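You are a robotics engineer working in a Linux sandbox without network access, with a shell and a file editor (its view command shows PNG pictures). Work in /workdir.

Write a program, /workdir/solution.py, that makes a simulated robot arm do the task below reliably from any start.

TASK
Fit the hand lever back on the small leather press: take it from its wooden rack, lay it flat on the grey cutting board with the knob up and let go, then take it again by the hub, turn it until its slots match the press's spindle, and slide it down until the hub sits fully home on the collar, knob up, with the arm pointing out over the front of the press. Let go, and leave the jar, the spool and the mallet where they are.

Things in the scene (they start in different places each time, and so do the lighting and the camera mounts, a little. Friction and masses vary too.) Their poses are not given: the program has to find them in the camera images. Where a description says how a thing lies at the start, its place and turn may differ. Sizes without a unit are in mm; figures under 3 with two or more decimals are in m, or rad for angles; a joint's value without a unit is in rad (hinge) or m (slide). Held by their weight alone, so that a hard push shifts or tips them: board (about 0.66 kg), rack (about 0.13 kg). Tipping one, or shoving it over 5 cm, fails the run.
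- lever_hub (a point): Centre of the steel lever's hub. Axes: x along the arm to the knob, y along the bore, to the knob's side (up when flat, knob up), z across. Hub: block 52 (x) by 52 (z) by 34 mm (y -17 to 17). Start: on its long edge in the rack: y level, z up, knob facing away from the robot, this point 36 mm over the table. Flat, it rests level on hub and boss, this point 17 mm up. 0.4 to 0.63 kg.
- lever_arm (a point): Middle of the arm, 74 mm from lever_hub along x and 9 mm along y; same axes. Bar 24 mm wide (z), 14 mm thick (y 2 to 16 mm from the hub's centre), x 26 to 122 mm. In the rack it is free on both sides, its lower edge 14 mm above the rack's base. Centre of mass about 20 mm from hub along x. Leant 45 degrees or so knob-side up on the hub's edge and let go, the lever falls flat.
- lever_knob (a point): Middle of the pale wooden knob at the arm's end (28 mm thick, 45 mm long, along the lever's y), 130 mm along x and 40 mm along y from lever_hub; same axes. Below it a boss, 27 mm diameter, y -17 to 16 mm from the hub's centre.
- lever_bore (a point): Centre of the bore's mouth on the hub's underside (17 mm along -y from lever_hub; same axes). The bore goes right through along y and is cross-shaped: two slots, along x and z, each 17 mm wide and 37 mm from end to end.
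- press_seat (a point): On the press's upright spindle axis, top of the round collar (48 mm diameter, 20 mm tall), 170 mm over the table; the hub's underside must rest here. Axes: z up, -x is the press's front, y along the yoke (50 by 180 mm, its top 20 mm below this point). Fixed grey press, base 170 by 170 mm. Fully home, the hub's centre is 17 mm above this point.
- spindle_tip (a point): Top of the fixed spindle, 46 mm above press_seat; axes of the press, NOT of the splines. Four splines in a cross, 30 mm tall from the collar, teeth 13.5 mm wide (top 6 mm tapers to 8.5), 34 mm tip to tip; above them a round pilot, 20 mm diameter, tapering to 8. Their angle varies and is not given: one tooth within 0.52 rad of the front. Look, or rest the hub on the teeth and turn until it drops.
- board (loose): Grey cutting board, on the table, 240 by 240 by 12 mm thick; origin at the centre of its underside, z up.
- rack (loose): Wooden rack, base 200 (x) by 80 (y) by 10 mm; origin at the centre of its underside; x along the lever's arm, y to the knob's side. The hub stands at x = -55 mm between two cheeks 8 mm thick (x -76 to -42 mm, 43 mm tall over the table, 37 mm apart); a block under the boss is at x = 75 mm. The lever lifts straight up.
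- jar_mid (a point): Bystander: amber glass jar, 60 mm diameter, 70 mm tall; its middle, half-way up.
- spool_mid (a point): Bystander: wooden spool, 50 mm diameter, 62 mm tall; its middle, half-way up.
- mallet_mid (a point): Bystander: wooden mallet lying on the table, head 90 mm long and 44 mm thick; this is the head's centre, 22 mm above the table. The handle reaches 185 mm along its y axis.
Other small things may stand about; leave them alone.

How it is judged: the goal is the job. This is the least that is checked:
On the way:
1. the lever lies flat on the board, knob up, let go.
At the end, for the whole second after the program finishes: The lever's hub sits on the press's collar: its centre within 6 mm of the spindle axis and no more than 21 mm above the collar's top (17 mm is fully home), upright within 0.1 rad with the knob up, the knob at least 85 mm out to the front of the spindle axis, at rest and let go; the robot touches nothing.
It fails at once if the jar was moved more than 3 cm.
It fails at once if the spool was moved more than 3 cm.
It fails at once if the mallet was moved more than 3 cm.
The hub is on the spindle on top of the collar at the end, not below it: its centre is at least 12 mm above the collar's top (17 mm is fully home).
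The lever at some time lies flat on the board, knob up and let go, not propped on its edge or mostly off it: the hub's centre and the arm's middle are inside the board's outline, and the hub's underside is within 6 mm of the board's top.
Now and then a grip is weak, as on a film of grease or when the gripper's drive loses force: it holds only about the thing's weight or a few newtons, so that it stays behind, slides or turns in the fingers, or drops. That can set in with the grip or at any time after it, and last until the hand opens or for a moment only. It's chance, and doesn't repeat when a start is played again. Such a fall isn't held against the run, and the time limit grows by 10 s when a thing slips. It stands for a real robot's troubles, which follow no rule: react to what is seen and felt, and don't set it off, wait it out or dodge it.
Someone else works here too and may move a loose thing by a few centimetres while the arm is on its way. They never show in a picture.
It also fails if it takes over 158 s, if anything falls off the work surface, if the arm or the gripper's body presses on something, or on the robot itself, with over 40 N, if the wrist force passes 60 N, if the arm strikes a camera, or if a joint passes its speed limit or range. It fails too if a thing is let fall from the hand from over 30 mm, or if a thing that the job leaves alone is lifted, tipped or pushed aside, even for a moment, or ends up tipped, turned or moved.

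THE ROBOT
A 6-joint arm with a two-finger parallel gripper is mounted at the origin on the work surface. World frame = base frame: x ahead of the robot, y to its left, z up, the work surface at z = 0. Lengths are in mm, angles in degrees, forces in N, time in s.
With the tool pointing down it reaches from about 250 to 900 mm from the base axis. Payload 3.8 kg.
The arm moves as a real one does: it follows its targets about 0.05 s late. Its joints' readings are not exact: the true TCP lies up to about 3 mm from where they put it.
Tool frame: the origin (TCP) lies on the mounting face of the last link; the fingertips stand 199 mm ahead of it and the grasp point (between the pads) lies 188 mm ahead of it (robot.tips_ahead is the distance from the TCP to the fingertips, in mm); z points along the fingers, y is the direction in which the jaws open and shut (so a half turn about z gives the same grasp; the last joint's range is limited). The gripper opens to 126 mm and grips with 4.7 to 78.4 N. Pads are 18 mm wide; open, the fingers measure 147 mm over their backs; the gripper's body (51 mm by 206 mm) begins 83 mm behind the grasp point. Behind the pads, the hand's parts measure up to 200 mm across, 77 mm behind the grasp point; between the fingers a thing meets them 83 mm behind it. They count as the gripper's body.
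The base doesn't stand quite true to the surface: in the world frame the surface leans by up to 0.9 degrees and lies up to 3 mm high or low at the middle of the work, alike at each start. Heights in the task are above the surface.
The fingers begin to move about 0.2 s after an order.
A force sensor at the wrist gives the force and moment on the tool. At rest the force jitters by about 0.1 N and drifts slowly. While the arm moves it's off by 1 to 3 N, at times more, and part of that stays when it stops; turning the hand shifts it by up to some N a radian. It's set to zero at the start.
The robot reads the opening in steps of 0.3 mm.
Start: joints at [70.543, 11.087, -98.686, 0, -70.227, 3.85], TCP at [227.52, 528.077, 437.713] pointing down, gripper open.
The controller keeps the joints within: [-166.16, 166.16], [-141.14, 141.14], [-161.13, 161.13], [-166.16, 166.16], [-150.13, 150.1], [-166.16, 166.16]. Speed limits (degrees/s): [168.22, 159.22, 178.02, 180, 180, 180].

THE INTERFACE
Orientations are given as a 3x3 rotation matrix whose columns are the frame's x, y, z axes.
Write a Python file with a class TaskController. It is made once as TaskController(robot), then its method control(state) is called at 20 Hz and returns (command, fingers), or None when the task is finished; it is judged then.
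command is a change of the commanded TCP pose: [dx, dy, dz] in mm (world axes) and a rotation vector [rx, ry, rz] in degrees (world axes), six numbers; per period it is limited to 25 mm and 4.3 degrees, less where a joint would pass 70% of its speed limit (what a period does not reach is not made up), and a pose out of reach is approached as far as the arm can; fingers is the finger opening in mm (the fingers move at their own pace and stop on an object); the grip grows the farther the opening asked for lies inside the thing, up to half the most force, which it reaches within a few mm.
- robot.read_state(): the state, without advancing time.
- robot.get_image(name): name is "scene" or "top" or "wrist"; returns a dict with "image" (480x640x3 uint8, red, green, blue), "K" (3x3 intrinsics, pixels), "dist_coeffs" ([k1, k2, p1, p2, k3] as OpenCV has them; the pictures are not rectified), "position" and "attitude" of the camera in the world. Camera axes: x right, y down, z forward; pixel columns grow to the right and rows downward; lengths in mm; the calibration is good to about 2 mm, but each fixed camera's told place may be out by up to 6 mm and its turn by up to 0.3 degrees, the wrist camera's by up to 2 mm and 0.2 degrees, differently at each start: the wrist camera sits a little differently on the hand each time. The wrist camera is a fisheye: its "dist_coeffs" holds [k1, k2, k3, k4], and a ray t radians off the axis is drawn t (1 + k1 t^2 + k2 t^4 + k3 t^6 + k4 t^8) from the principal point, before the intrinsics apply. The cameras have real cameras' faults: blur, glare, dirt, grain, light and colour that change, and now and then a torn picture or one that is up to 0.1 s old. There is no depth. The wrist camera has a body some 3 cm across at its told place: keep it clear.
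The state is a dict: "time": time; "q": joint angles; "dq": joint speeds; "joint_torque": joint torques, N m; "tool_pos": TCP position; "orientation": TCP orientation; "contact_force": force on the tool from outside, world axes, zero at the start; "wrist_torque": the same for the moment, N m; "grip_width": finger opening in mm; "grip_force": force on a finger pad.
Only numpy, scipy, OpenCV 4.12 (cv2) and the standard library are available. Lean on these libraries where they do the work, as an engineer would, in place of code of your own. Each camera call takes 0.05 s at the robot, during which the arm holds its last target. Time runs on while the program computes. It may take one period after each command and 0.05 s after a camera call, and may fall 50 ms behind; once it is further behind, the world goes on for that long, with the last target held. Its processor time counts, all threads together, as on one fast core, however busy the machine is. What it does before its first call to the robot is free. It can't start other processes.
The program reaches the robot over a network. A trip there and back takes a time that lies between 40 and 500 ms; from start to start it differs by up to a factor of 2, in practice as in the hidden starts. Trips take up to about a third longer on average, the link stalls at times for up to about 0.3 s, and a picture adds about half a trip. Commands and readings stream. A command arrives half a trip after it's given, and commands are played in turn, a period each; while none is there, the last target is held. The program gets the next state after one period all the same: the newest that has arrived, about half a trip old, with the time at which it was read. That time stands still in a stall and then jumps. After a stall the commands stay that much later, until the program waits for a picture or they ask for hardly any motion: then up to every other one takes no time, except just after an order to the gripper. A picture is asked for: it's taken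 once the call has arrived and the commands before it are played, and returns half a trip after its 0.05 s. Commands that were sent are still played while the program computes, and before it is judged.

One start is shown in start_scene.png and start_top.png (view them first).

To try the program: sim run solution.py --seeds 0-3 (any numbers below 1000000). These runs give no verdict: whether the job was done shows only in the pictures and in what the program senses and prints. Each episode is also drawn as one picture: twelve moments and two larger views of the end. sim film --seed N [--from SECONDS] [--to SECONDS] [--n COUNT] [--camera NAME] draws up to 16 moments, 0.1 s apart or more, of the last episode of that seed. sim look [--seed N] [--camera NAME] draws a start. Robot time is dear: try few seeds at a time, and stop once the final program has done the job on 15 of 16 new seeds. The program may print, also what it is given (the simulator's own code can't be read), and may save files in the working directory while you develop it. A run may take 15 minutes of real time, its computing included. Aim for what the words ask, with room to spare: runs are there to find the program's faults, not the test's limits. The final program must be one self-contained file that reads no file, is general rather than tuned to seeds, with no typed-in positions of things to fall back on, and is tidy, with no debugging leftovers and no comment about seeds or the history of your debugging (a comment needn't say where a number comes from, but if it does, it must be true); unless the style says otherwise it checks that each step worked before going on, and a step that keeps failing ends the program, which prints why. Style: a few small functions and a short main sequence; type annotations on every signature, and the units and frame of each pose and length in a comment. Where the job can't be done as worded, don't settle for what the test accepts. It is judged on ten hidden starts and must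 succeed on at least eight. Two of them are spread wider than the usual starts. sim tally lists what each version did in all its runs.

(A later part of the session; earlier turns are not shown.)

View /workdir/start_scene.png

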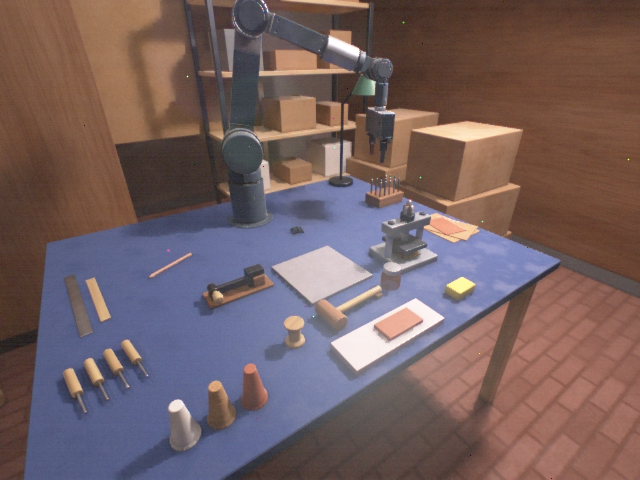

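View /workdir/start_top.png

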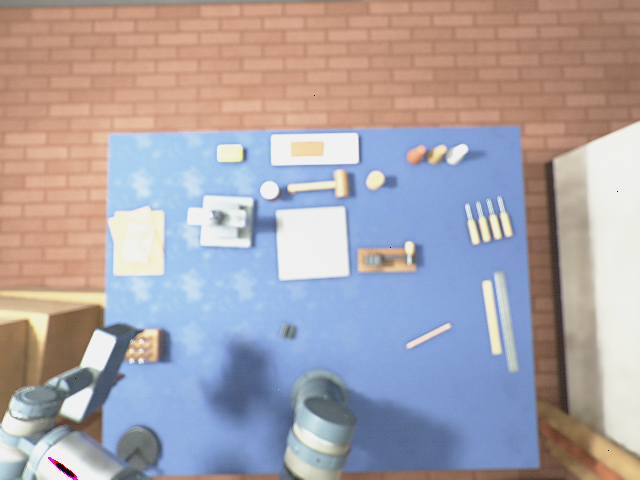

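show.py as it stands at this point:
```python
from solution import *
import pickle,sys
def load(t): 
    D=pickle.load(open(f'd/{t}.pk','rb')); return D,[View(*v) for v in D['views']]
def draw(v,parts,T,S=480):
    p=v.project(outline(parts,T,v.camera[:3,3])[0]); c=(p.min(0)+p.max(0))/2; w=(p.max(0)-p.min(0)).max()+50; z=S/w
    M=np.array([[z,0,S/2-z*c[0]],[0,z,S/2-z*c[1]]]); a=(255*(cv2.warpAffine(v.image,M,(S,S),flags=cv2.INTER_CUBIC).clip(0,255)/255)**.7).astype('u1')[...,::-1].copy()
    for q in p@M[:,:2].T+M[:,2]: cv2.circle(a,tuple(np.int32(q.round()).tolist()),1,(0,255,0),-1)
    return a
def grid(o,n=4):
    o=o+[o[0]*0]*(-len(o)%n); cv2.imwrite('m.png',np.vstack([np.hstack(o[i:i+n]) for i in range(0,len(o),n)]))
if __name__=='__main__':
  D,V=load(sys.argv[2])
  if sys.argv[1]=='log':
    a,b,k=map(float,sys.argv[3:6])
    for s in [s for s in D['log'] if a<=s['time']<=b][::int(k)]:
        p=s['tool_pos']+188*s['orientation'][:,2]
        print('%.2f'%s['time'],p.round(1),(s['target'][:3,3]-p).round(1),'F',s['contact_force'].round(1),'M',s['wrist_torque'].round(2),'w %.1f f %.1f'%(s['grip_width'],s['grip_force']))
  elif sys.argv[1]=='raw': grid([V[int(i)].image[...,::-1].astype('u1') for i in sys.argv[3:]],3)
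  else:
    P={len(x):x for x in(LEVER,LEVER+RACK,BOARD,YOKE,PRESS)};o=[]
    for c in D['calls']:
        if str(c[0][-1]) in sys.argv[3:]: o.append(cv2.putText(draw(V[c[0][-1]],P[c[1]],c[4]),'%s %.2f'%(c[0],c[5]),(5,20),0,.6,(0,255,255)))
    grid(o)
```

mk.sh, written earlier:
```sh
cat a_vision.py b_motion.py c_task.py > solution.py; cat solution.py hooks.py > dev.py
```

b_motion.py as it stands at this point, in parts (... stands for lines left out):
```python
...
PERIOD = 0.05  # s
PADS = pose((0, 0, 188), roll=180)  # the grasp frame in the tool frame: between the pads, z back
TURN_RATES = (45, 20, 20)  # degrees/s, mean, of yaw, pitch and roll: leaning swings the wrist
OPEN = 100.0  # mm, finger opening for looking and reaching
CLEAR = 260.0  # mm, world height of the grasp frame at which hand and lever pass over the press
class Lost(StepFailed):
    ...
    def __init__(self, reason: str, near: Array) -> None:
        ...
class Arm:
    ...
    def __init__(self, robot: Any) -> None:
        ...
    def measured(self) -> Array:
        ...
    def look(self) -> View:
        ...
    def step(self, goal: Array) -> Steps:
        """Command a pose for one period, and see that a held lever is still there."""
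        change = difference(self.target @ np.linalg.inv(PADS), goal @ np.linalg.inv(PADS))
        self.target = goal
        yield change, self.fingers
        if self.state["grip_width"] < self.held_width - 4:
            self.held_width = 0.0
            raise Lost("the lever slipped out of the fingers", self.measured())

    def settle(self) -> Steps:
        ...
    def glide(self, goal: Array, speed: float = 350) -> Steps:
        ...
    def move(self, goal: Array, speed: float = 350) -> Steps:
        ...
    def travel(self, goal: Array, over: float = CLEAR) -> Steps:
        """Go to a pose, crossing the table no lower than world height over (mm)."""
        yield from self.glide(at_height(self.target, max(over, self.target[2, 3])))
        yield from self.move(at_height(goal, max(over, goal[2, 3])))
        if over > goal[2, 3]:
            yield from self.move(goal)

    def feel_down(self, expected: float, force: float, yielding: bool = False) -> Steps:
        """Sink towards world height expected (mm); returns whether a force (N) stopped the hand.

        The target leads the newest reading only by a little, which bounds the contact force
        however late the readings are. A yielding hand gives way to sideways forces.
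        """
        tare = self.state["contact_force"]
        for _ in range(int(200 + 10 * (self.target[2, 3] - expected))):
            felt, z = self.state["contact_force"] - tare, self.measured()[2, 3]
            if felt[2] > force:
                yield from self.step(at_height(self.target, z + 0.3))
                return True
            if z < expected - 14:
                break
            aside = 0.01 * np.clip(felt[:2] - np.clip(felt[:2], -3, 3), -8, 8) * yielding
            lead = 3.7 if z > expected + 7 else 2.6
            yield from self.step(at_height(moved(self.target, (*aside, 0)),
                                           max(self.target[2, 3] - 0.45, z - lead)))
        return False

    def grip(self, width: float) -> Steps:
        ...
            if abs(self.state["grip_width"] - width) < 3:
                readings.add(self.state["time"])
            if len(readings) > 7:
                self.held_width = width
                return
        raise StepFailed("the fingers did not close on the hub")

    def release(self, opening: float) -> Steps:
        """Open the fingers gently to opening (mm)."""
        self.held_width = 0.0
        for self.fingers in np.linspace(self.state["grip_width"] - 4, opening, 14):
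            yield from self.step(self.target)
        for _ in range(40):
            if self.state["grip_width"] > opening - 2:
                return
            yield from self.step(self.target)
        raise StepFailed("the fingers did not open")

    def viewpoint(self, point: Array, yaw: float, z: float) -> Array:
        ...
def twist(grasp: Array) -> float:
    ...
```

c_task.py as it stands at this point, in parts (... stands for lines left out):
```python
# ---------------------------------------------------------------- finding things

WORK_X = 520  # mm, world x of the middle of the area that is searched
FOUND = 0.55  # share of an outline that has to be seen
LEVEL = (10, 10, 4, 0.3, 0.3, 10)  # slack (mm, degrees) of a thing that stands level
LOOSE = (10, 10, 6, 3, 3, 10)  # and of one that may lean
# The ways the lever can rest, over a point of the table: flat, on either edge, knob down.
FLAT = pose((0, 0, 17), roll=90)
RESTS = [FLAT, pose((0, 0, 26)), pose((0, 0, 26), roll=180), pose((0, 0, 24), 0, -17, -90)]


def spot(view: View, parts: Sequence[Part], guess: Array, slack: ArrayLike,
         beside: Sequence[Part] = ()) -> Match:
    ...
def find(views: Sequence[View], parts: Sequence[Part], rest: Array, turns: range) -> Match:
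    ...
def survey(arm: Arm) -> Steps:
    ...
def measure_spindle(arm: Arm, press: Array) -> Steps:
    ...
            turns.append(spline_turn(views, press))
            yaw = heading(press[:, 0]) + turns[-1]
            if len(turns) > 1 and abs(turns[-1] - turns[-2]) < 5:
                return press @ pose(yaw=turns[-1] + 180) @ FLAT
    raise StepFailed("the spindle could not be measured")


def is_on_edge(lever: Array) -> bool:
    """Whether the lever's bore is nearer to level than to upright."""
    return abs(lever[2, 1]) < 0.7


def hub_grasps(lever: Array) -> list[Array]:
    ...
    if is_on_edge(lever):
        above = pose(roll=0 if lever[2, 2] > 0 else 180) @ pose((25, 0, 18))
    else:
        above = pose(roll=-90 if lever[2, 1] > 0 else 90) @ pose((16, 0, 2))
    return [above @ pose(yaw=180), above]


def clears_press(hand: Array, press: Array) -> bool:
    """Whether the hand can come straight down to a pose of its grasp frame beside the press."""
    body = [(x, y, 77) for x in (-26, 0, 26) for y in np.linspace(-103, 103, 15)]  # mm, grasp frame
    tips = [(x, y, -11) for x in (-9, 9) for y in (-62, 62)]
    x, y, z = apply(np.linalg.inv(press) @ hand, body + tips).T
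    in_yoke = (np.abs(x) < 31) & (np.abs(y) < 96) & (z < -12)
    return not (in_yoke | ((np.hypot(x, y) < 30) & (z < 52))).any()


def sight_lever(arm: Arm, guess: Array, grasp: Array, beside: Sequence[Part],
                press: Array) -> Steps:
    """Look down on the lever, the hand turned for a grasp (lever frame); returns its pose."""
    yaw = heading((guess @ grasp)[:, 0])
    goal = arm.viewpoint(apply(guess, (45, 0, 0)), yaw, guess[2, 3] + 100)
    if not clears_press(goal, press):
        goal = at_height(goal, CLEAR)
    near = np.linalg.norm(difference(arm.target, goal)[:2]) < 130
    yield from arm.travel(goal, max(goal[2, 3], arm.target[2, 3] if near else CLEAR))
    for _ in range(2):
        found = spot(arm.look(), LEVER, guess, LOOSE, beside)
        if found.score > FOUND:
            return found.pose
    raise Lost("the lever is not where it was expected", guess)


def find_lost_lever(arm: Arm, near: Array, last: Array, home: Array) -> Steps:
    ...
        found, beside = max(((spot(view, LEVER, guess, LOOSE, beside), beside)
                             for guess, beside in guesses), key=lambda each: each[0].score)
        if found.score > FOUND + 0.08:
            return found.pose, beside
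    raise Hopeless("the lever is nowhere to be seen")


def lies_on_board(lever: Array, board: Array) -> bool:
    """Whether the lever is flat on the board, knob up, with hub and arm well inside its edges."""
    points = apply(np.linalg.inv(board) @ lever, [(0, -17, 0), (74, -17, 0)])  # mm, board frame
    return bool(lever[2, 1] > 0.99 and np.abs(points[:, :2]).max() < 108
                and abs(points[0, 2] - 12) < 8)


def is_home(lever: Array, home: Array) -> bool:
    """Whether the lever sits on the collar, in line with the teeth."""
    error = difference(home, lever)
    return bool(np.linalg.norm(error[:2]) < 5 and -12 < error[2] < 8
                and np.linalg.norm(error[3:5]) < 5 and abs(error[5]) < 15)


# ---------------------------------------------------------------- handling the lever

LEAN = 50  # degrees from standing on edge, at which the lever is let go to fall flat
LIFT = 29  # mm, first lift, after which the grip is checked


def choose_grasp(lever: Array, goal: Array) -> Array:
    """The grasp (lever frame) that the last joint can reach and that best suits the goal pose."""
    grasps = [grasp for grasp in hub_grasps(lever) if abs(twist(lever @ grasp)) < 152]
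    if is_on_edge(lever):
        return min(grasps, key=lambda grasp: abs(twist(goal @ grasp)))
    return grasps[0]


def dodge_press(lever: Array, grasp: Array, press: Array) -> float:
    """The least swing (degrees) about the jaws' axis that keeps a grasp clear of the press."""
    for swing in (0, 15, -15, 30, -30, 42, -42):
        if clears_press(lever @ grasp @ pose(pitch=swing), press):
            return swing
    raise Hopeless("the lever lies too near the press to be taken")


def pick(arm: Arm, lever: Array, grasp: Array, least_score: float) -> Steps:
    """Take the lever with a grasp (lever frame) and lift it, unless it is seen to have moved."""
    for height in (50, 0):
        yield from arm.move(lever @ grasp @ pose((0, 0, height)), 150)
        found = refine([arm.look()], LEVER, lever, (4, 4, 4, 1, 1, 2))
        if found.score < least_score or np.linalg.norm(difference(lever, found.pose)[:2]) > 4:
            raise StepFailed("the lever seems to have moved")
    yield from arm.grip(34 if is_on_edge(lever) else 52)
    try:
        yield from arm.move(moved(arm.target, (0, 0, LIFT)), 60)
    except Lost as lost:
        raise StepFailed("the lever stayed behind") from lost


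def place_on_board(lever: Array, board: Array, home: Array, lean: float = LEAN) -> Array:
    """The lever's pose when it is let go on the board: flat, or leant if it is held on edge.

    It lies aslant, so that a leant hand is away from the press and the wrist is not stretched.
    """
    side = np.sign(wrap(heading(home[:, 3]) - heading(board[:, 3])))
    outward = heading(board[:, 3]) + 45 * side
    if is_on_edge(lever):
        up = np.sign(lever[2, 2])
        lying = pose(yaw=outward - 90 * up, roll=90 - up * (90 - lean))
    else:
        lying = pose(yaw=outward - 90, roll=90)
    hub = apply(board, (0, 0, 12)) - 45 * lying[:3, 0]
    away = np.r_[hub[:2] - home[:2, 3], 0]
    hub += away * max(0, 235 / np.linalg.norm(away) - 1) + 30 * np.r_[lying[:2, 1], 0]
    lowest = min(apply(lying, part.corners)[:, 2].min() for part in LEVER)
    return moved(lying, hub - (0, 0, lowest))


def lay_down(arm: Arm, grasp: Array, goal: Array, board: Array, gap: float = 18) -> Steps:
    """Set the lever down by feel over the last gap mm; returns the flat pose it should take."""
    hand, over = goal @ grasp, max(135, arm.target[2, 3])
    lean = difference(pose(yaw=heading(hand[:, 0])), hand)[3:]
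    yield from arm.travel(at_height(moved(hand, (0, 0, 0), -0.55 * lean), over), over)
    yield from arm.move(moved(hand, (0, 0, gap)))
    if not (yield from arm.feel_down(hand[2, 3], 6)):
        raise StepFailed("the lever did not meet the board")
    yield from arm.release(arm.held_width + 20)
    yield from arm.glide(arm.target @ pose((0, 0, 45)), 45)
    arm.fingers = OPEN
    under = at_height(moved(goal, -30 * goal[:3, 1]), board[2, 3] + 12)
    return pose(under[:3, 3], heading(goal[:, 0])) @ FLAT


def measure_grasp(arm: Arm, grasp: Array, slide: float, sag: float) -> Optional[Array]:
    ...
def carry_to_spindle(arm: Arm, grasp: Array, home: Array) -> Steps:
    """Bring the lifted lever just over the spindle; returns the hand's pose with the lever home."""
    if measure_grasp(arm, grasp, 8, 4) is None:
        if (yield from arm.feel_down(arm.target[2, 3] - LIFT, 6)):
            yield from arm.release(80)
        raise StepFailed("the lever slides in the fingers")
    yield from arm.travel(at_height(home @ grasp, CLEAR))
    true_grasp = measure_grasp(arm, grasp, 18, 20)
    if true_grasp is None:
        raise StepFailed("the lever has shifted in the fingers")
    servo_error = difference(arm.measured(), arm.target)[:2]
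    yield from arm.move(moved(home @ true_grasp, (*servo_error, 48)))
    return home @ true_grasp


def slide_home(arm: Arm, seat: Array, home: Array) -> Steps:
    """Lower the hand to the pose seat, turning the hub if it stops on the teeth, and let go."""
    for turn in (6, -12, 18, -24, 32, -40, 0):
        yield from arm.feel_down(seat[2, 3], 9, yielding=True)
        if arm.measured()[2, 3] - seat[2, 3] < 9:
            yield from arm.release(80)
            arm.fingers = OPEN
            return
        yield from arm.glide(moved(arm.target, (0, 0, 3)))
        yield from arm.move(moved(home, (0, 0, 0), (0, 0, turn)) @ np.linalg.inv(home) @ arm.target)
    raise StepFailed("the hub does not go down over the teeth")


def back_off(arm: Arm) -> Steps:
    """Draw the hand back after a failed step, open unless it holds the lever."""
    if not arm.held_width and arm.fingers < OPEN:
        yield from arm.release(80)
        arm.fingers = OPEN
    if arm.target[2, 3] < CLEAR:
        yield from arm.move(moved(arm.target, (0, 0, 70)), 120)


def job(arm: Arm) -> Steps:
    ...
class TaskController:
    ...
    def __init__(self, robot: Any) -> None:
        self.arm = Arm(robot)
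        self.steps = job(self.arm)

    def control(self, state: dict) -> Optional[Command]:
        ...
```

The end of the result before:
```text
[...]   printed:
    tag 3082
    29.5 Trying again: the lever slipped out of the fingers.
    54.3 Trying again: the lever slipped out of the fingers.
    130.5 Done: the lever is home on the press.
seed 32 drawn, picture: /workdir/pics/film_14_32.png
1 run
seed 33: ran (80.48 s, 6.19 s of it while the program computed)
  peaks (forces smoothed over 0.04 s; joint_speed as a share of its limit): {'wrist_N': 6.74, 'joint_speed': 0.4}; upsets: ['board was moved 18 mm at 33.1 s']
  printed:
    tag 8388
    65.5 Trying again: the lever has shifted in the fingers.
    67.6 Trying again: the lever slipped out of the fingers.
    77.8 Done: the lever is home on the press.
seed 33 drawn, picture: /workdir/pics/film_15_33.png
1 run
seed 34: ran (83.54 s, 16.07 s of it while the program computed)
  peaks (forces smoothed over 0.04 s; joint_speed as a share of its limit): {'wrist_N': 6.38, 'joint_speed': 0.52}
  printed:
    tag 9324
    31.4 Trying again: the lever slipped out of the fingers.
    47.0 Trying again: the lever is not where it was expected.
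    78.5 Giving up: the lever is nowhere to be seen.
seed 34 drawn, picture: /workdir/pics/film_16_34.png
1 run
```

```bash
cd /workdir; python3 show.py log 3082 25.5 30 4; echo; python3 show.py log 3082 50 55 4; echo; python3 show.py log 9324 27.5 32 4;  tail -42 d/8388.txt | grep -v search; sed -n '/> lay_down/,$p' d/9324.txt | head -64; python3 - <<'E'
from show import *
o=[]
for t,ii in(('9324',(9,10,13)),('8388',(14,-1)),('3082',(10,))):
    D,V=load(t);o+=[V[i].image[...,::-1].astype('u1') for i in ii]
grid(o,3)
E
```

View /workdir/m.png

```text
26.23 [483.2 249.1  53.7] [ 0.1  0.1 -0.1] F [1.1 0.2 0.1] M [ 0.05 -0.02 -0.03] w 100.1 f 0.0
26.44 [483.2 249.1  53.7] [ 0.1  0.1 -0.1] F [1.1 0.1 0.2] M [ 0.05 -0.04 -0.02] w 100.1 f 0.0
26.64 [483.2 249.1  53.7] [ 0.1  0.1 -0.1] F [1.2 0.1 0.1] M [ 0.04 -0.05 -0.03] w 100.1 f 0.0
26.84 [483.6 249.4  54.6] [-0.3 -0.2 -1. ] F [1.2 0.1 0.1] M [ 0.04 -0.02 -0.04] w 100.1 f 0.0
27.02 [483.6 249.4  54.7] [-0.3 -0.2 -1. ] F [1.1 0.2 0.2] M [ 0.05 -0.03 -0.03] w 77.4 f 0.0
27.21 [483.6 249.4  54.7] [-0.3 -0.2 -1. ] F [1.2 0.  0.2] M [ 0.05 -0.04 -0.02] w 36.7 f 0.0
27.38 [483.8 249.5  54.7] [-0.5 -0.3 -1. ] F [ 0.4 -0.2  1.3] M [-0.03  0.12 -0.03] w 33.7 f 39.0
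27.54 [483.8 249.5  54.7] [-0.5 -0.3 -1. ] F [ 0.4 -0.3  1.3] M [-0.03  0.12 -0.03] w 33.7 f 39.0
27.85 [483.8 249.5  54.7] [-0.5 -0.3 -0.8] F [ 0.3 -0.3  1.3] M [-0.02  0.12 -0.03] w 33.7 f 39.0
28.04 [483.8 249.5  54.7] [-0.5 -0.3  3.7] F [ 0.5 -0.3  1.3] M [-0.02  0.12 -0.02] w 33.7 f 39.0
28.20 [483.8 249.5  54.7] [-0.5 -0.3 13.5] F [ 0.3 -0.3  1.3] M [-0.03  0.12 -0.04] w 33.7 f 39.0
28.42 [483.8 249.5  54.7] [-0.5 -0.3 23.2] F [ 0.4 -0.3  1.3] M [-0.03  0.12 -0.03] w 33.7 f 39.0
28.63 [484.5 249.9  57.7] [-1.2 -0.7 24.7] F [ 2.2  0.3 -5.9] M [ 0.17 -0.19 -0.02] w 33.7 f 39.0
28.75 [482.5 248.5  62.6] [ 0.9  0.7 20.1] F [ 1.7 -0.2 -6. ] M [ 0.06 -0.11 -0.02] w 33.7 f 39.0
29.05 [483.5 249.   79.2] [-0.2  0.2  3.5] F [ 1.6  0.3 -5.3] M [ 0.09 -0.09 -0.02] w 33.7 f 39.0
29.24 [484.  249.3  82.6] [-0.6 -0.1  0.1] F [ 0.5 -0.6 -5.9] M [ 0.04 -0.01 -0.03] w 33.7 f 39.0
29.43 [483.2 248.7  82.7] [0.2 0.5 1.5] F [ 0.8  0.  -3.3] M [ 0.06 -0.01 -0.04] w 33.7 f 39.2
29.62 [484.3 249.5  84. ] [-1.  -0.3  7.8] F [ 1.3 -0.1  0.5] M [ 0.05 -0.04 -0.04] w 22.6 f 0.0
29.84 [484.2 250.   84.3] [-0.8 -0.7  7.5] F [ 1.1 -0.   0.5] M [ 0.07 -0.03 -0.02] w 22.0 f 0.0

50.02 [480.9 247.3  53.5] [-0.3 -0.4 -0.2] F [ 0.1 -0.6  2.2] M [-0.15  0.12 -0.03] w 33.7 f 39.0
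50.24 [480.9 247.3  53.5] [-0.3 -0.4  5.8] F [ 0.1 -0.6  2.2] M [-0.14  0.13 -0.01] w 33.7 f 39.0
50.43 [480.9 247.3  53.5] [-0.3 -0.4 16.2] F [ 0.2 -0.7  2.2] M [-0.15  0.12 -0.01] w 33.7 f 39.0
50.65 [480.9 247.3  53.8] [-0.4 -0.4 24.7] F [ 1.3  0.3 -6. ] M [ 0.04 -0.05 -0.01] w 33.7 f 39.0
50.84 [480.4 247.   59.1] [ 0.2 -0.1 22.4] F [ 1.6  0.1 -6.7] M [ 0.04 -0.11 -0.03] w 33.7 f 39.0
51.05 [478.5 245.7  70. ] [ 2.1  1.2 11.5] F [-0.4 -0.4 -6.2] M [ 0.02 -0.02 -0.  ] w 33.7 f 39.0
51.18 [480.3 246.8  77.6] [0.3 0.1 3.9] F [ 0.5 -0.7 -6.5] M [ 0.04 -0.02 -0.04] w 33.7 f 39.0
51.42 [480.8 247.1  82.5] [-0.3 -0.2 -1. ] F [ 0.8 -0.3 -6. ] M [ 0.05 -0.06 -0.03] w 33.7 f 39.0
51.63 [480.7 247.   82.5] [-0.2 -0.1  0.3] F [ 1.  -0.5 -6.1] M [ 0.04 -0.06 -0.03] w 33.7 f 39.0
51.83 [480.7 247.   82.5] [-0.2 -0.1 18.7] F [ 1.1 -0.3 -6.1] M [ 0.05 -0.05 -0.04] w 33.7 f 39.0
52.05 [480.7 247.   82.5] [-0.1 -0.1 44.8] F [ 1.  -0.3 -6.2] M [ 0.04 -0.05 -0.03] w 33.7 f 39.0
52.22 [480.7 247.   83.2] [-0.1 -0.1 51.8] F [ 1.4  0.4 -6.7] M [ 0.07 -0.11 -0.03] w 33.7 f 39.0
52.45 [479.8 246.9 105.7] [ 0.9 -1.7 29.3] F [ 1.7 -1.1 -6.7] M [ 0.02 -0.04 -0.02] w 33.7 f 39.0
52.62 [482.1 248.2 131.6] [ -0.4 -13.6   3.4] F [ 1.7 -0.3 -5. ] M [ 0.06 -0.06 -0.02] w 33.7 f 39.0
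52.78 [481.9 248.  138.1] [  1.8 -37.1  -3.1] F [ 1.5 -0.2 -6.3] M [ 0.02 -0.03 -0.04] w 33.7 f 39.0
53.04 [481.9 247.1 138. ] [  5.1 -73.2  -3. ] F [ 2.1  0.7 -5.3] M [ 0.14 -0.16 -0.05] w 33.7 f 39.0
53.25 [480.4 235.7 134.9] [ 1.070e+01 -1.093e+02  1.000e-01] F [ 1.1  0.  -5.9] M [ 0.08 -0.02 -0.02] w 33.7 f 39.0
53.41 [482.4 215.9 135.4] [  13.3 -142.8   -0.4] F [ 1.3 -1.4 -4.8] M [ 0.1   0.04 -0.02] w 33.7 f 39.0
53.65 [486.4 171.  135.8] [  13.9 -151.2   -0.8] F [ 1.4  1.  -6.3] M [ 0.1   0.16 -0.01] w 33.7 f 39.0
53.84 [490.1 124.7 135.9] [  14.3 -152.4   -0.9] F [ 0.3  0.4 -6.2] M [0.1 0.3 0. ] w 33.7 f 39.0
54.04 [495.3  71.  136.7] [  12.3 -135.7   -1.7] F [-1.  -0.1 -0.8] M [0.08 0.15 0.02] w 35.2 f 0.0
54.22 [499.6  24.1 137.1] [  10.1 -112.4   -2.1] F [ 0.5  0.  -1.4] M [ 0.11  0.19 -0.01] w 33.0 f 0.0
54.42 [503.8 -26.2 137.2] [  6.3 -65.9  -2.2] F [-0.1  0.1 -1.1] M [0.17 0.22 0.02] w 22.0 f 0.0
54.63 [508.5 -65.  141. ] [  1.5 -27.1  -6. ] F [-1.4 -0.7  0.4] M [0.21 0.21 0.01] w 22.0 f 0.0
54.84 [510.7 -89.6 141.1] [-0.7 -2.6 -6.1] F [-1.2  0.1 -0.7] M [0.28 0.21 0.02] w 22.0 f 0.0

27.53 [ 550.1 -155.1   53.7] [ 0.1 -0.3 -0.7] F [ 1.3  1.  -0.3] M [-0.   -0.01  0.02] w 100.1 f 0.0
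27.73 [ 550.1 -155.1   53.7] [ 0.1 -0.3 -0.7] F [ 1.2  1.  -0.3] M [-0.01  0.01  0.03] w 93.9 f 0.0
27.91 [ 550.1 -155.1   53.7] [ 0.2 -0.3 -0.7] F [ 1.3  0.9 -0.3] M [-0.01 -0.    0.03] w 55.4 f 0.0
28.12 [ 550.1 -155.1   53.7] [ 0.1 -0.2 -0.7] F [ 1.   0.4 -0. ] M [-0.1   0.14  0.03] w 33.7 f 39.0
28.26 [ 550.1 -155.1   53.7] [ 0.1 -0.2 -0.7] F [1.1 0.4 0. ] M [-0.1   0.13  0.03] w 33.7 f 39.0
28.53 [ 550.1 -155.1   53.7] [ 0.1 -0.2  0.1] F [1.1 0.5 0.1] M [-0.1   0.13  0.03] w 33.7 f 39.0
28.72 [ 550.1 -155.1   53.7] [ 0.1 -0.2  6.2] F [ 1.   0.4 -0. ] M [-0.12  0.14  0.03] w 33.7 f 39.0
28.91 [ 550.1 -155.1   53.7] [ 0.1 -0.2 16.5] F [ 1.2  0.4 -0.1] M [-0.11  0.14  0.03] w 33.7 f 39.0
29.07 [ 550.1 -155.1   53.9] [ 0.2 -0.3 25.2] F [ 0.5  0.8 -5.8] M [-0.03  0.11  0.02] w 33.7 f 38.9
29.31 [ 548.9 -154.8   59.3] [ 1.3 -0.6 22.7] F [ 1.   1.6 -5.9] M [-0.04  0.06  0.03] w 33.7 f 38.9
29.53 [ 548.  -154.5   71.5] [ 2.3 -0.9 10.6] F [ 0.9  0.6 -5.3] M [-0.05  0.07  0.01] w 33.7 f 38.9
29.71 [ 550.4 -155.    80.5] [-0.2 -0.4  1.5] F [ 1.   1.3 -4.8] M [-0.06  0.08  0.03] w 33.7 f 38.9
29.93 [ 550.4 -155.    82.9] [-0.1 -0.4 -0.9] F [ 0.9  1.2 -5.2] M [-0.04  0.05  0.03] w 33.7 f 38.9
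30.10 [ 550.3 -154.9   82.9] [-0.1 -0.4  2.8] F [ 0.8  1.2 -5.2] M [-0.04  0.05  0.03] w 33.7 f 38.9
30.27 [ 550.3 -154.9   82.9] [-0.1 -0.4 25.6] F [ 0.9  1.1 -5.4] M [-0.05  0.04  0.02] w 33.7 f 38.9
30.50 [ 550.3 -154.9   82.9] [-0.1 -0.4 48.4] F [ 0.6  1.1 -5.4] M [-0.04  0.04  0.03] w 33.7 f 38.9
30.73 [ 549.7 -154.8   84.7] [ 0.5 -0.5 50.3] F [ 1.   0.4 -6.6] M [-0.07  0.01  0.03] w 33.7 f 38.9
30.93 [ 549.7 -154.6  107.3] [-0.2  3.5 27.7] F [ 1.6  1.4 -5.7] M [-0.06  0.06  0.02] w 33.7 f 38.9
31.12 [ 552.2 -155.6  134. ] [-5.7 21.2  1. ] F [0.3 0.5 1. ] M [-0.01  0.02  0.  ] w 34.9 f 0.0
31.32 [ 552.2 -155.6  138.6] [-11.2  52.2  -3.6] F [1.2 0.4 0. ] M [ 0.   -0.01  0.01] w 35.5 f 0.0
31.49 [ 551.7 -155.5  138.3] [-14.3  72.3  -3.3] F [1.4 0.3 0.3] M [-0.04 -0.04  0.02] w 23.0 f 0.0
31.73 [ 546.3 -139.8  135.5] [-8.9 56.6 -0.5] F [ 1.9  1.1 -0.9] M [-0.06  0.02  0.02] w 22.0 f 0.0
31.93 [ 540.7 -106.2  136. ] [-3.3 23.1 -1. ] F [1.8 1.2 0.1] M [-0.06  0.08  0.02] w 22.0 f 0.0
65.5 v14   refine 0.46 460.2 -296.0 237.0 / 147.9 1.0 88.1
65.5 v14   refine 0.40 459.6 -294.9 241.2 / 148.0 14.1 89.6
65.5 v15   refine 0.37 459.3 -296.8 258.9 / 147.9 -3.7 89.5
65.5 v15   refine 0.48 461.5 -297.5 262.7 / 148.6 14.9 92.2
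65.5 v15   refine 0.39 461.2 -297.4 248.8 / 148.0 3.9 89.8
65.5 v15   refine 0.44 461.0 -297.2 254.9 / 148.2 11.1 91.0
65.5 v15   refine 0.40 461.2 -296.1 236.4 / 147.9 3.6 88.1
65.5 v15   refine 0.48 460.1 -296.2 239.6 / 147.2 14.4 87.1
65.5 v15   measure_grasp None
65.5 v15 PRINT Trying again: the lever has shifted in the fingers.
65.5 v15 > lay_down
67.6 v15 PRINT Trying again: the lever slipped out of the fingers.
67.6 v15 > release
69.1 v15 < release None
69.1 v15 > find_lost_lever
71.0 v16   refine 0.53 530.7 154.9 26.3 / -115.2 -1.4 89.5
71.0 v16   refine 0.45 549.6 173.2 27.1 / -121.5 -1.7 89.9
71.0 v16   refine 0.82 460.2 -294.3 185.9 / 150.3 -3.1 91.4
71.0 v16   refine 0.57 462.8 -295.2 206.1 / 150.8 -0.3 90.2
71.0 v16   refine 0.41 262.4 -597.7 22.5 / 9.3 -0.7 89.6
71.0 v16   refine 0.42 766.9 13.5 30.5 / 79.2 1.4 -1.3
71.0 v16   refine 0.43 552.5 -32.8 33.1 / 1.4 0.1 180.0
71.0 v16   refine 0.41 368.4 -609.5 29.7 / 178.9 -16.2 -89.2
71.0 v16 < find_lost_lever 460.2 -294.3 185.9 / 150.3 -3.1 91.4; 
71.0 v16 > sight_lever
77.8 v17   refine 0.84 462.7 -295.0 189.7 / 150.5 -0.6 90.6
77.8 v17 < sight_lever 462.7 -295.0 189.7 / 150.5 -0.6 90.6
77.8 v17   is_home True
77.8 v17 PRINT Done: the lever is home on the press.
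30.0 v8 > lay_down
31.4 v8 PRINT Trying again: the lever slipped out of the fingers.
31.4 v8 > release
32.9 v8 < release None
34.7 v8 > find_lost_lever
37.1 v9   search 0.28 537.1 -135.6 23.0 / -81.0 0.0 90.0
37.1 v9   search 0.32 547.1 -135.6 32.0 / -99.0 0.0 0.0
37.1 v9   search 0.31 527.1 -10.6 32.0 / -9.0 0.0 180.0
37.1 v9   search 0.30 822.1 -50.6 30.0 / 90.0 -17.0 -90.0
37.1 v9   search 0.32 546.3 -138.9 35.3 / -96.7 0.5 0.8
37.1 v9   refine 0.56 545.2 -140.1 35.6 / -97.1 0.6 1.3
37.1 v9   search 0.27 544.3 -138.9 35.3 / -96.7 0.5 0.8
37.1 v9   refine 0.56 545.1 -139.9 35.4 / -97.5 0.7 1.1
37.1 v9   search 0.00 481.3 337.0 185.0 / -159.1 -0.7 89.6
37.1 v9   refine 0.00 481.3 337.0 185.0 / -159.1 -0.7 89.6
37.1 v9   search 0.00 481.3 337.0 212.0 / -159.1 -0.7 89.6
37.1 v9   refine 0.00 481.3 337.0 212.0 / -159.1 -0.7 89.6
37.1 v9   search 0.32 541.1 -135.6 23.0 / -84.0 0.0 90.0
37.1 v9   refine 0.65 541.2 -137.5 22.1 / -84.9 -0.8 89.7
37.1 v9   search 0.32 543.1 -139.6 32.0 / -96.0 0.0 0.0
37.1 v9   refine 0.57 544.9 -138.5 31.6 / -97.2 0.6 0.7
37.1 v9   search 0.25 519.1 -20.6 32.0 / -3.0 0.0 180.0
37.1 v9   refine 0.45 518.5 -19.9 32.0 / -2.4 -0.3 -179.2
37.1 v9   search 0.15 838.1 -64.6 30.0 / 84.0 -17.0 -90.0
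37.1 v9   refine 0.20 838.5 -59.3 31.2 / 88.5 -16.8 -90.3
37.1 v9 < find_lost_lever 541.2 -137.5 22.1 / -84.9 -0.8 89.7; 
37.1 v9 > sight_lever
47.0 v10   search 0.24 541.2 -139.5 22.1 / -84.9 -0.8 89.7
47.0 v10   refine 0.62 540.6 -141.0 23.8 / -85.6 -1.9 88.9
47.0 v11   search 0.25 541.2 -139.5 22.1 / -84.9 -0.8 89.7
47.0 v11   refine 0.62 540.3 -140.8 23.9 / -85.4 -1.7 89.3
47.0 v11 PRINT Trying again: the lever is not where it was expected.
50.8 v11 > find_lost_lever
53.2 v12   search 0.28 681.2 -42.5 23.0 / 81.0 0.0 90.0
53.2 v12   search 0.29 686.2 57.5 32.0 / -99.0 0.0 0.0
53.2 v12   search 0.28 526.2 -7.5 32.0 / -9.0 0.0 180.0
53.2 v12   search 0.28 516.2 -157.5 30.0 / -81.0 -17.0 -90.0
53.2 v12   search 0.27 527.2 -115.5 22.1 / -75.9 -0.8 89.7
53.2 v12   refine 0.64 537.1 -115.3 22.9 / -84.0 -0.9 89.2
53.2 v12   search 0.23 535.2 -113.5 22.1 / -81.9 -0.8 89.7
53.2 v12   refine 0.58 539.1 -109.8 22.5 / -85.5 -0.4 89.4
53.2 v12   search 0.00 439.3 269.0 185.0 / -144.1 -0.7 89.6
53.2 v12   refine 0.12 439.5 269.3 185.1 / -144.7 -0.8 89.7
53.2 v12   search 0.00 459.3 275.0 212.0 / -135.1 -0.7 89.6
53.2 v12   refine 0.02 459.6 274.8 211.8 / -134.3 -0.6 89.6
53.2 v12   search 0.25 661.2 -56.5 23.0 / 81.0 0.0 90.0
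53.2 v12   refine 0.41 658.8 -55.9 22.2 / 79.0 -0.9 89.9
53.2 v12   search 0.26 684.2 61.5 32.0 / -99.0 0.0 0.0
53.2 v12   refine 0.41 687.1 61.2 32.5 / -98.4 -0.3 0.5
53.2 v12   search 0.26 516.2 -19.5 32.0 / -3.0 0.0 180.0
53.2 v12   refine 0.37 519.6 -11.5 33.4 / -5.8 -0.3 -179.0
53.2 v12   search 0.33 532.2 -151.5 30.0 / -87.0 -17.0 -90.0
53.2 v12   refine 0.45 535.4 -149.1 30.4 / -87.7 -17.4 -89.9
62.2 v13   search 0.29 550.0 -155.0 23.0 / -81.0 0.0 90.0
62.2 v13   search 0.37 550.0 -165.0 32.0 / -90.0 0.0 0.0
62.2 v13   search 0.28 515.0 0.0 32.0 / -9.0 0.0 180.0
62.2 v13   search 0.27 680.0 -40.0 30.0 / 81.0 -17.0 -90.0
62.2 v13   search 0.31 535.2 -141.5 22.1 / -72.9 -0.8 89.7
62.2 v13   refine 0.54 535.5 -139.6 21.9 / -73.2 -1.1 88.9
62.2 v13   search 0.23 535.2 -143.5 22.1 / -72.9 -0.8 89.7
62.2 v13   refine 0.52 536.5 -143.1 21.6 / -73.6 -0.1 89.5
62.2 v13   search 0.06 545.3 271.0 185.0 / -153.1 -0.7 89.6
62.2 v13   refine 0.49 542.9 270.0 184.4 / -154.0 0.0 89.4
62.2 v13   search 0.06 533.3 271.0 212.0 / -147.1 -0.7 89.6
```

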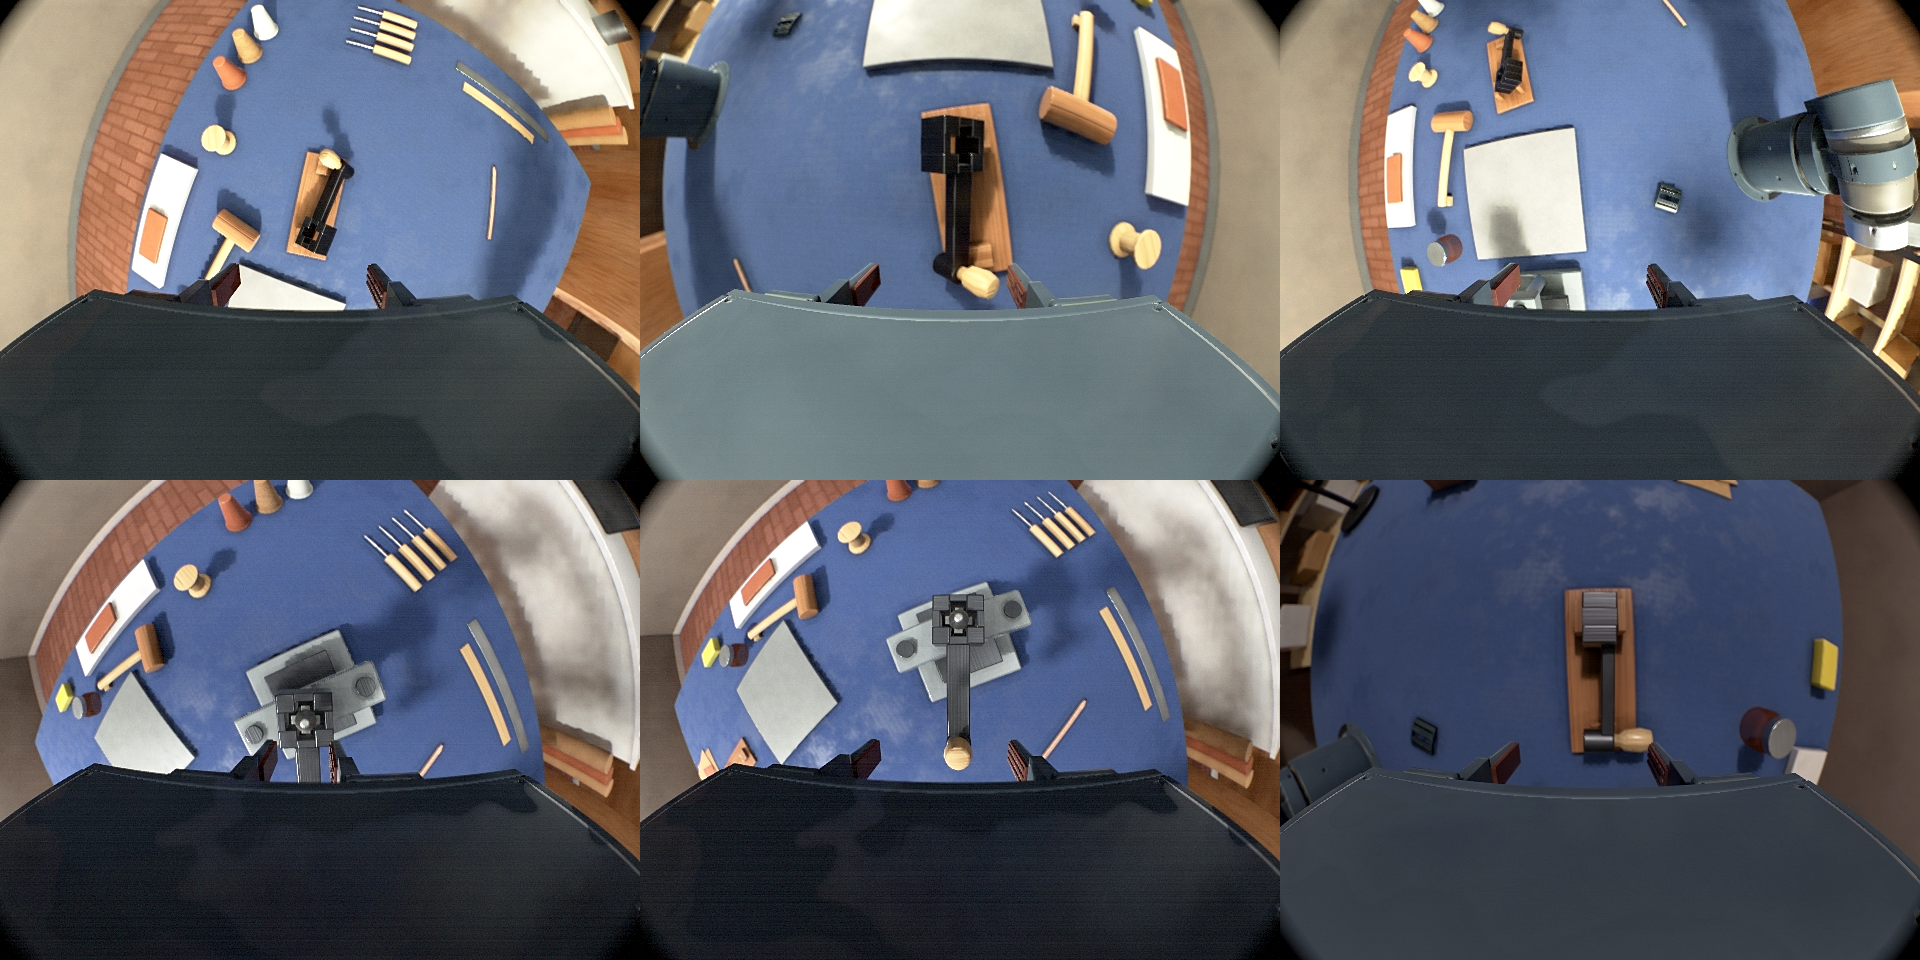

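```bash
cd /workdir; python3 - <<'E'
s=open('b_motion.py').read()
s=s.replace('''    def feel_down(self, expected: float, force: float, yielding: bool = False) -> Steps:
        """Sink towards world height expected (mm); returns whether a force (N) stopped the hand.
''','''    def feel_down(self, expected: float, force: float = 6, overrun: float = 14,
                  yielding: bool = False) -> Steps:
        """Sink to world height expected less overrun (mm); returns whether a force (N) stopped it.
''').replace("z < expected - 14","z < expected - overrun")
a=s.index('    def grip(');b=s.index('    def release(')
s=s[:a]+'''    def grip(self, least: float, most: float) -> Steps:
        """Close on something between least and most mm wide, and check that it is there."""
        self.fingers = least - 9
        readings = set()
        for _ in range(70):
            yield from self.step(self.target)
            if least < self.state["grip_width"] < most:
                readings.add(self.state["time"])
            if len(readings) > 7:
                self.held_width = self.state["grip_width"]
                return
        raise StepFailed("the fingers did not close on the lever")

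'''+s[b:]
s=s.replace('''if self.state["grip_width"] < self.held_width - 4:''','''if self.held_width and self.state["grip_width"] < self.fingers + 8:''')
s=s.replace("def release(self, opening: float) -> Steps:","def release(self, opening: float = OPEN) -> Steps:")
s=s.replace('''        if over > goal[2, 3]:
            yield from self.move(goal)
''','''        if over > goal[2, 3]:
            yield from self.move(goal)

    def back_off(self) -> Steps:
        """Draw the hand up after a failed step, open unless it holds the lever."""
        if not self.held_width and self.fingers < OPEN:
            yield from self.release()
        if self.target[2, 3] < CLEAR - 1:
            yield from self.glide(moved(self.target, (0, 0, 70)), 150)
''')
open('b_motion.py','w').write(s)

s=open('c_task.py').read()
def cut(a,b): return s[s.index(a):s.index(b)]
out=s[:s.index('def is_on_edge')]+'''def study_lever(arm: Arm, rough: Array) -> Steps:
    """Match a lever that may lean any way, from two pictures taken on either side of it."""
    level, views = pose(rough[:3, 3], heading(rough[:, 0])), []
    for aside in (60, -30):
        above = apply(level, (55, aside, 0))
        yield from arm.move(arm.viewpoint(above, heading(arm.target[:, 0]), CLEAR - 20))
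        views.append(arm.look())
    fits = []
    for roll in range(-90, 270, 30):
        for z, pitch in ((30, -6), (58, 8)):
            guess = at_height(level, z) @ pose(pitch=pitch, roll=roll)
            guess = search(views[-1], LEVER, guess, 45, range(-20, 21, 5), 3).pose
            fits.append(refine(views, LEVER, guess, FREE))
    best = sorted(fits, key=lambda m: m.score)[-3:]
    return max((refine(views, LEVER, m.pose, FREE) for m in best), key=lambda m: m.score)


def find_lost_lever(arm: Arm, near: Array, last: Array, home: Array) -> Steps:
    """Search for the lever, first below the pose near; returns its pose and the parts beside it."""
    lookouts = [(near[:2, 3], heading(arm.target[:, 0])),
                ((380, 150), -90), ((380, -150), 90), ((WORK_X, 0), 0)]  # mm and degrees, world
    for place, yaw in lookouts:
        yield from arm.travel(pose((*place, CLEAR + 50), yaw))
        view, below = arm.look(), (*place, 6)
        guesses = [(last, RACK), (last, []), (home, []), (moved(home, (0, 0, 27)), [])]
        guesses += [(search(view, LEVER, moved(rest, below), 330, range(0, 360, 9), 5).pose, [])
                    for rest in RESTS]
        found, beside = max(((spot(view, LEVER, guess, LOOSE, beside), beside)
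                             for guess, beside in guesses), key=lambda each: each[0].score)
        if 0.48 < found.score < SURE and 280 < np.linalg.norm(found.pose[:2, 3]) < 780:
            found, beside = (yield from study_lever(arm, found.pose)), []
        if found.score > FOUND:
            return found.pose, beside
    raise Hopeless("the lever is nowhere to be seen")


'''+cut('def lies_on_board','# ---------------------------------------------------------------- handling')+'''# ---------------------------------------------------------------- choosing grasps and places

LEAN = 50  # degrees from standing on edge, at which the lever is let go to fall flat


class Hold(NamedTuple):
    lever: Array  # the pose that the lever takes when the fingers have closed
    grasp: Array  # pose of the grasp frame in the lever frame
    widths: tuple[float, float]  # mm, least and most finger opening on the lever
    exact: bool  # whether the lever is held squarely by the hub


def is_on_edge(lever: Array) -> bool:
    """Whether fingers from above would bring the lever on edge rather than flat."""
    return abs(lever[2, 1]) < 0.8


def above(lever: Array) -> Array:
    """The turn (lever frame) that points z through the lever's uppermost side."""
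    if is_on_edge(lever):
        return pose(roll=0 if lever[2, 2] > 0 else 180)
    return pose(roll=-90 if lever[2, 1] > 0 else 90)


def choose_hold(lever: Array, goal: Array) -> Hold:
    """A hold from above, near the centre of mass, that the last joint can take to a goal pose."""
    top = lever @ above(lever)
    askew = np.degrees(np.arctan2(top[2, 1], top[2, 2]))
    if abs(askew) > 15:  # leaning on something: by the arm, which may right itself in the fingers
        neck = pose((39, 9, 0))
        hold = Hold(lever @ neck @ pose(roll=-askew) @ np.linalg.inv(neck),
                    neck @ above(lever), (11, 31), False)
    elif is_on_edge(lever):  # by the end of the hub that stands out of the rack's cheeks
        hold = Hold(lever, above(lever) @ pose((25, 0, 18)), (31, 37), True)
    else:
        hold = Hold(lever, above(lever) @ pose((17, 0, 2)), (49, 55), True)
    # With a half turn the camera is on the side away from the lever's arm, as the press needs.
    grasps = [grasp for grasp in (hold.grasp @ pose(yaw=180), hold.grasp)
              if abs(twist(hold.lever @ grasp)) < 152]
    if is_on_edge(lever):
        grasps.sort(key=lambda grasp: abs(twist(goal @ grasp)))
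    return hold._replace(grasp=grasps[0])


'''+cut('def clears_press','def sight_lever')+'''def swung_clear(hold: Hold, press: Array) -> Hold:
    """The hold, swung about the jaws' axis as far as it takes to keep the hand off the press."""
    for swing in (0, 15, -15, 30, -30, 42, -42):
        grasp = hold.grasp @ pose(pitch=swing)
        if clears_press(hold.lever @ grasp, press):
            return hold._replace(grasp=grasp, exact=hold.exact and swing == 0)
    raise Hopeless("the lever lies too near the press to be taken")


'''+cut('def place_on_board','def lay_down')+'''# ---------------------------------------------------------------- handling the lever

LIFT = 29  # mm, the first lift, after which the grip is checked


def sight_lever(arm: Arm, guess: Array, yaw: float, beside: Sequence[Part], press: Array) -> Steps:
    """Look straight down on the lever, the hand at a world yaw (degrees); returns its pose."""
    goal = arm.viewpoint(apply(guess, (45, 0, 0)), yaw, guess[2, 3] + 100)
    if not clears_press(goal, press):
        goal = at_height(goal, CLEAR)
    near = np.linalg.norm(difference(arm.target, goal)[:2]) < 130
    yield from arm.travel(goal, max(goal[2, 3], arm.target[2, 3] if near else CLEAR))
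    for _ in range(2):
        view = arm.look()
        unmoved = refine([view], LEVER, guess, LOOSE)
        found = max(spot(view, LEVER, guess, LOOSE, beside),
                    Match(unmoved.score - 0.08, unmoved.pose), key=lambda m: m.score)
        if found.score > FOUND:
            return found.pose
    raise Lost("the lever is not where it was expected", guess)


def pick(arm: Arm, lever: Array, hold: Hold, stray: bool, least_score: float) -> Steps:
    """Take the lever and lift it, unless it is seen to have moved; returns the hold as taken.

    A stray lever may lie next to anything, so the fingers feel their way down to it.
    """
    hand = hold.lever @ hold.grasp
    for height in (35,) if stray else (50, 0):
        yield from arm.move(hand @ pose((0, 0, height)), 150)
        found = refine([arm.look()], LEVER, lever, (4, 4, 4, 1, 1, 2))
        if found.score < least_score or np.linalg.norm(difference(lever, found.pose)[:2]) > 4:
            raise StepFailed("the lever seems to have moved")
    if stray:
        yield from arm.glide(at_height(hand, arm.target[2, 3]))
        yield from arm.feel_down(hand[2, 3], overrun=-2)
        yield from arm.glide(moved(arm.target, (0, 0, 1)))
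        hold = hold._replace(grasp=np.linalg.inv(hold.lever) @ arm.target)
    yield from arm.grip(*hold.widths)
    try:
        yield from arm.move(moved(arm.target, (0, 0, LIFT)), 60)
    except Lost as lost:
        raise StepFailed("the lever stayed behind") from lost
    return hold


'''+cut('def lay_down','def back_off').replace("gap: float = 18","gap: float").replace("arm.release(80)\n            arm.fingers = OPEN\n","arm.release()\n").replace("release(80)","release()")+'''# ---------------------------------------------------------------- the job

class Job:
    """What is known of the scene (world poses), and the steps that change it."""

    def __init__(self, arm: Arm, lever: Array, board: Array, press: Array, home: Array) -> None:
        self.arm, self.lever, self.board, self.press, self.home = arm, lever, board, press, home
        self.beside: Sequence[Part] = RACK
        self.hold = choose_hold(lever, self.place())
        self.was_laid = False

    def place(self, lean: float = LEAN) -> Array:
        """The pose in which to let the lever go on the board."""
        return place_on_board(self.lever, self.board, self.home, lean)

    def observe(self) -> Steps:
        """Update the poses of the lever and, if it is near, the board."""
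        hold = choose_hold(self.lever, self.place())
        yaw = heading((hold.lever @ hold.grasp)[:, 0])
        self.lever = yield from sight_lever(self.arm, self.lever, yaw, self.beside, self.press)
        if self.lever[2, 1] < -0.8:
            raise Hopeless("the lever lies knob down, and the hand cannot turn it over")
        if not self.beside and np.linalg.norm(difference(self.board, self.lever)[:3]) < 200:
            board = spot(self.arm.look(), BOARD, self.board, LEVEL)
            self.board = board.pose if board.score > FOUND else self.board
        self.was_laid |= lies_on_board(self.lever, self.board)

    def take(self, confirmed: bool) -> Steps:
        """Pick the lever up; a pose confirmed by two sightings needs less proof on the way."""
        hold = swung_clear(choose_hold(self.lever, self.place()), self.press)
        stray = not (hold.exact and (self.beside or lies_on_board(self.lever, self.board)))
        self.hold = hold
        self.hold = yield from pick(self.arm, self.lever, hold, stray, 0.3 if confirmed else 0.5)

    def can_fit(self) -> bool:
        """Whether the lever has lain on the board and is now held as the press needs it."""
        return (self.was_laid and self.hold.exact and not is_on_edge(self.lever)
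                and abs(twist(self.home @ self.hold.grasp)) < 110)

    def put_on_board(self, sure: bool) -> Steps:
        """Lay the held lever down, with more room if it is not sure how it sits in the hand."""
        goal, gap = self.place(), 16 if sure else 42
        if abs(twist(goal @ self.hold.grasp)) > 90:  # the hand cannot lean so: stand it up first
            goal = self.place(lean=0)
        self.lever = yield from lay_down(self.arm, self.hold.grasp, goal, self.board, gap)
        self.beside = []

    def put_on_press(self) -> Steps:
        """Fit the held lever on the spindle."""
        seat = yield from carry_to_spindle(self.arm, self.hold.grasp, self.home)
        yield from slide_home(self.arm, seat, self.home)
        self.lever, self.beside = self.home, []

    def recover(self, trouble: StepFailed) -> Steps:
        """Get back to an empty hand and a lever whose place is known."""
        yield from self.arm.back_off()
        if self.arm.held_width:
            yield from self.put_on_board(sure=False)
        elif isinstance(trouble, Lost):
            self.lever, self.beside = yield from find_lost_lever(
                self.arm, trouble.near, self.lever, self.home)


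def main(arm: Arm) -> Steps:
    """Look at the lever and do what its state calls for, until it is seen to be home."""
    lever, board, press = yield from survey(arm)
    home = yield from measure_spindle(arm, press)
    job, trouble = Job(arm, lever, board, press, home), None
    for _ in range(10):
        try:
            if trouble:
                yield from job.recover(trouble)
            before = job.lever
            yield from job.observe()
            if job.was_laid and is_home(job.lever, home):
                return
            unmoved = np.linalg.norm(difference(before, job.lever)[:2]) < 3
            yield from job.take(confirmed=bool(trouble and unmoved))
            yield from job.put_on_press() if job.can_fit() else job.put_on_board(job.hold.exact)
            trouble = None
        except StepFailed as failure:
            print(f"Trying again: {failure}.")
            trouble = failure
    raise Hopeless(f"the lever is not home after ten rounds (last trouble: {trouble})")


'''+s[s.index('class TaskC'):].replace("job(self.arm)","main(self.arm)")
out=out.replace("FOUND = 0.55  # share of an outline that has to be seen","FOUND, SURE = 0.55, 0.74  # shares of an outline that are enough, and that end a search").replace("> 0.72","> SURE")
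out=out.replace("# and of one that may lean\n","# of one that may lean a little\nFREE = (15, 15, 20, 15, 15, 15)  # and of one that may lie any way\n")
open('c_task.py','w').write(out)
E
sed -i 's/dodge_press/study_lever/' hooks.py; sh mk.sh; python3 - <<'E'
from show import *
import time
D,V=load('9324')
class A:
    target=pose(); vs=[V[9],V[10]]
    def move(s,g): return iter(())
    def viewpoint(s,*a): pass
    def look(s): return s.vs.pop(0)
t=time.time()
try: next(study_lever(A(),pose((541.2,-137.5,22.1),-85,0,90)))
except StopIteration as e: m=e.value
print(m.score,m.pose[:3,3],Rotation.from_matrix(m.pose[:3,:3]).as_euler('ZYX',degrees=True),time.time()-t)
h=choose_hold(m.pose,place_on_board(m.pose,pose((450,60,0)),pose((500,300,0))));print((h.lever@h.grasp).round(2),h.widths)
grid([draw(V[i],LEVER,m.pose) for i in(9,10,12,13)])
E
```

View /workdir/m.png

```text
0.8052995391705069 [ 535.71114322 -140.88240266   46.19513369] [-85.72748518  10.01977489  43.90933545] 2.8738203048706055
[[ 7.0000e-02  1.0000e+00  1.0000e-02  5.4512e+02]
 [-9.8000e-01  7.0000e-02 -1.7000e-01 -1.7978e+02]
 [-1.7000e-01 -0.0000e+00  9.8000e-01  4.5560e+01]
 [ 0.0000e+00  0.0000e+00  0.0000e+00  1.0000e+00]] (11, 31)
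```

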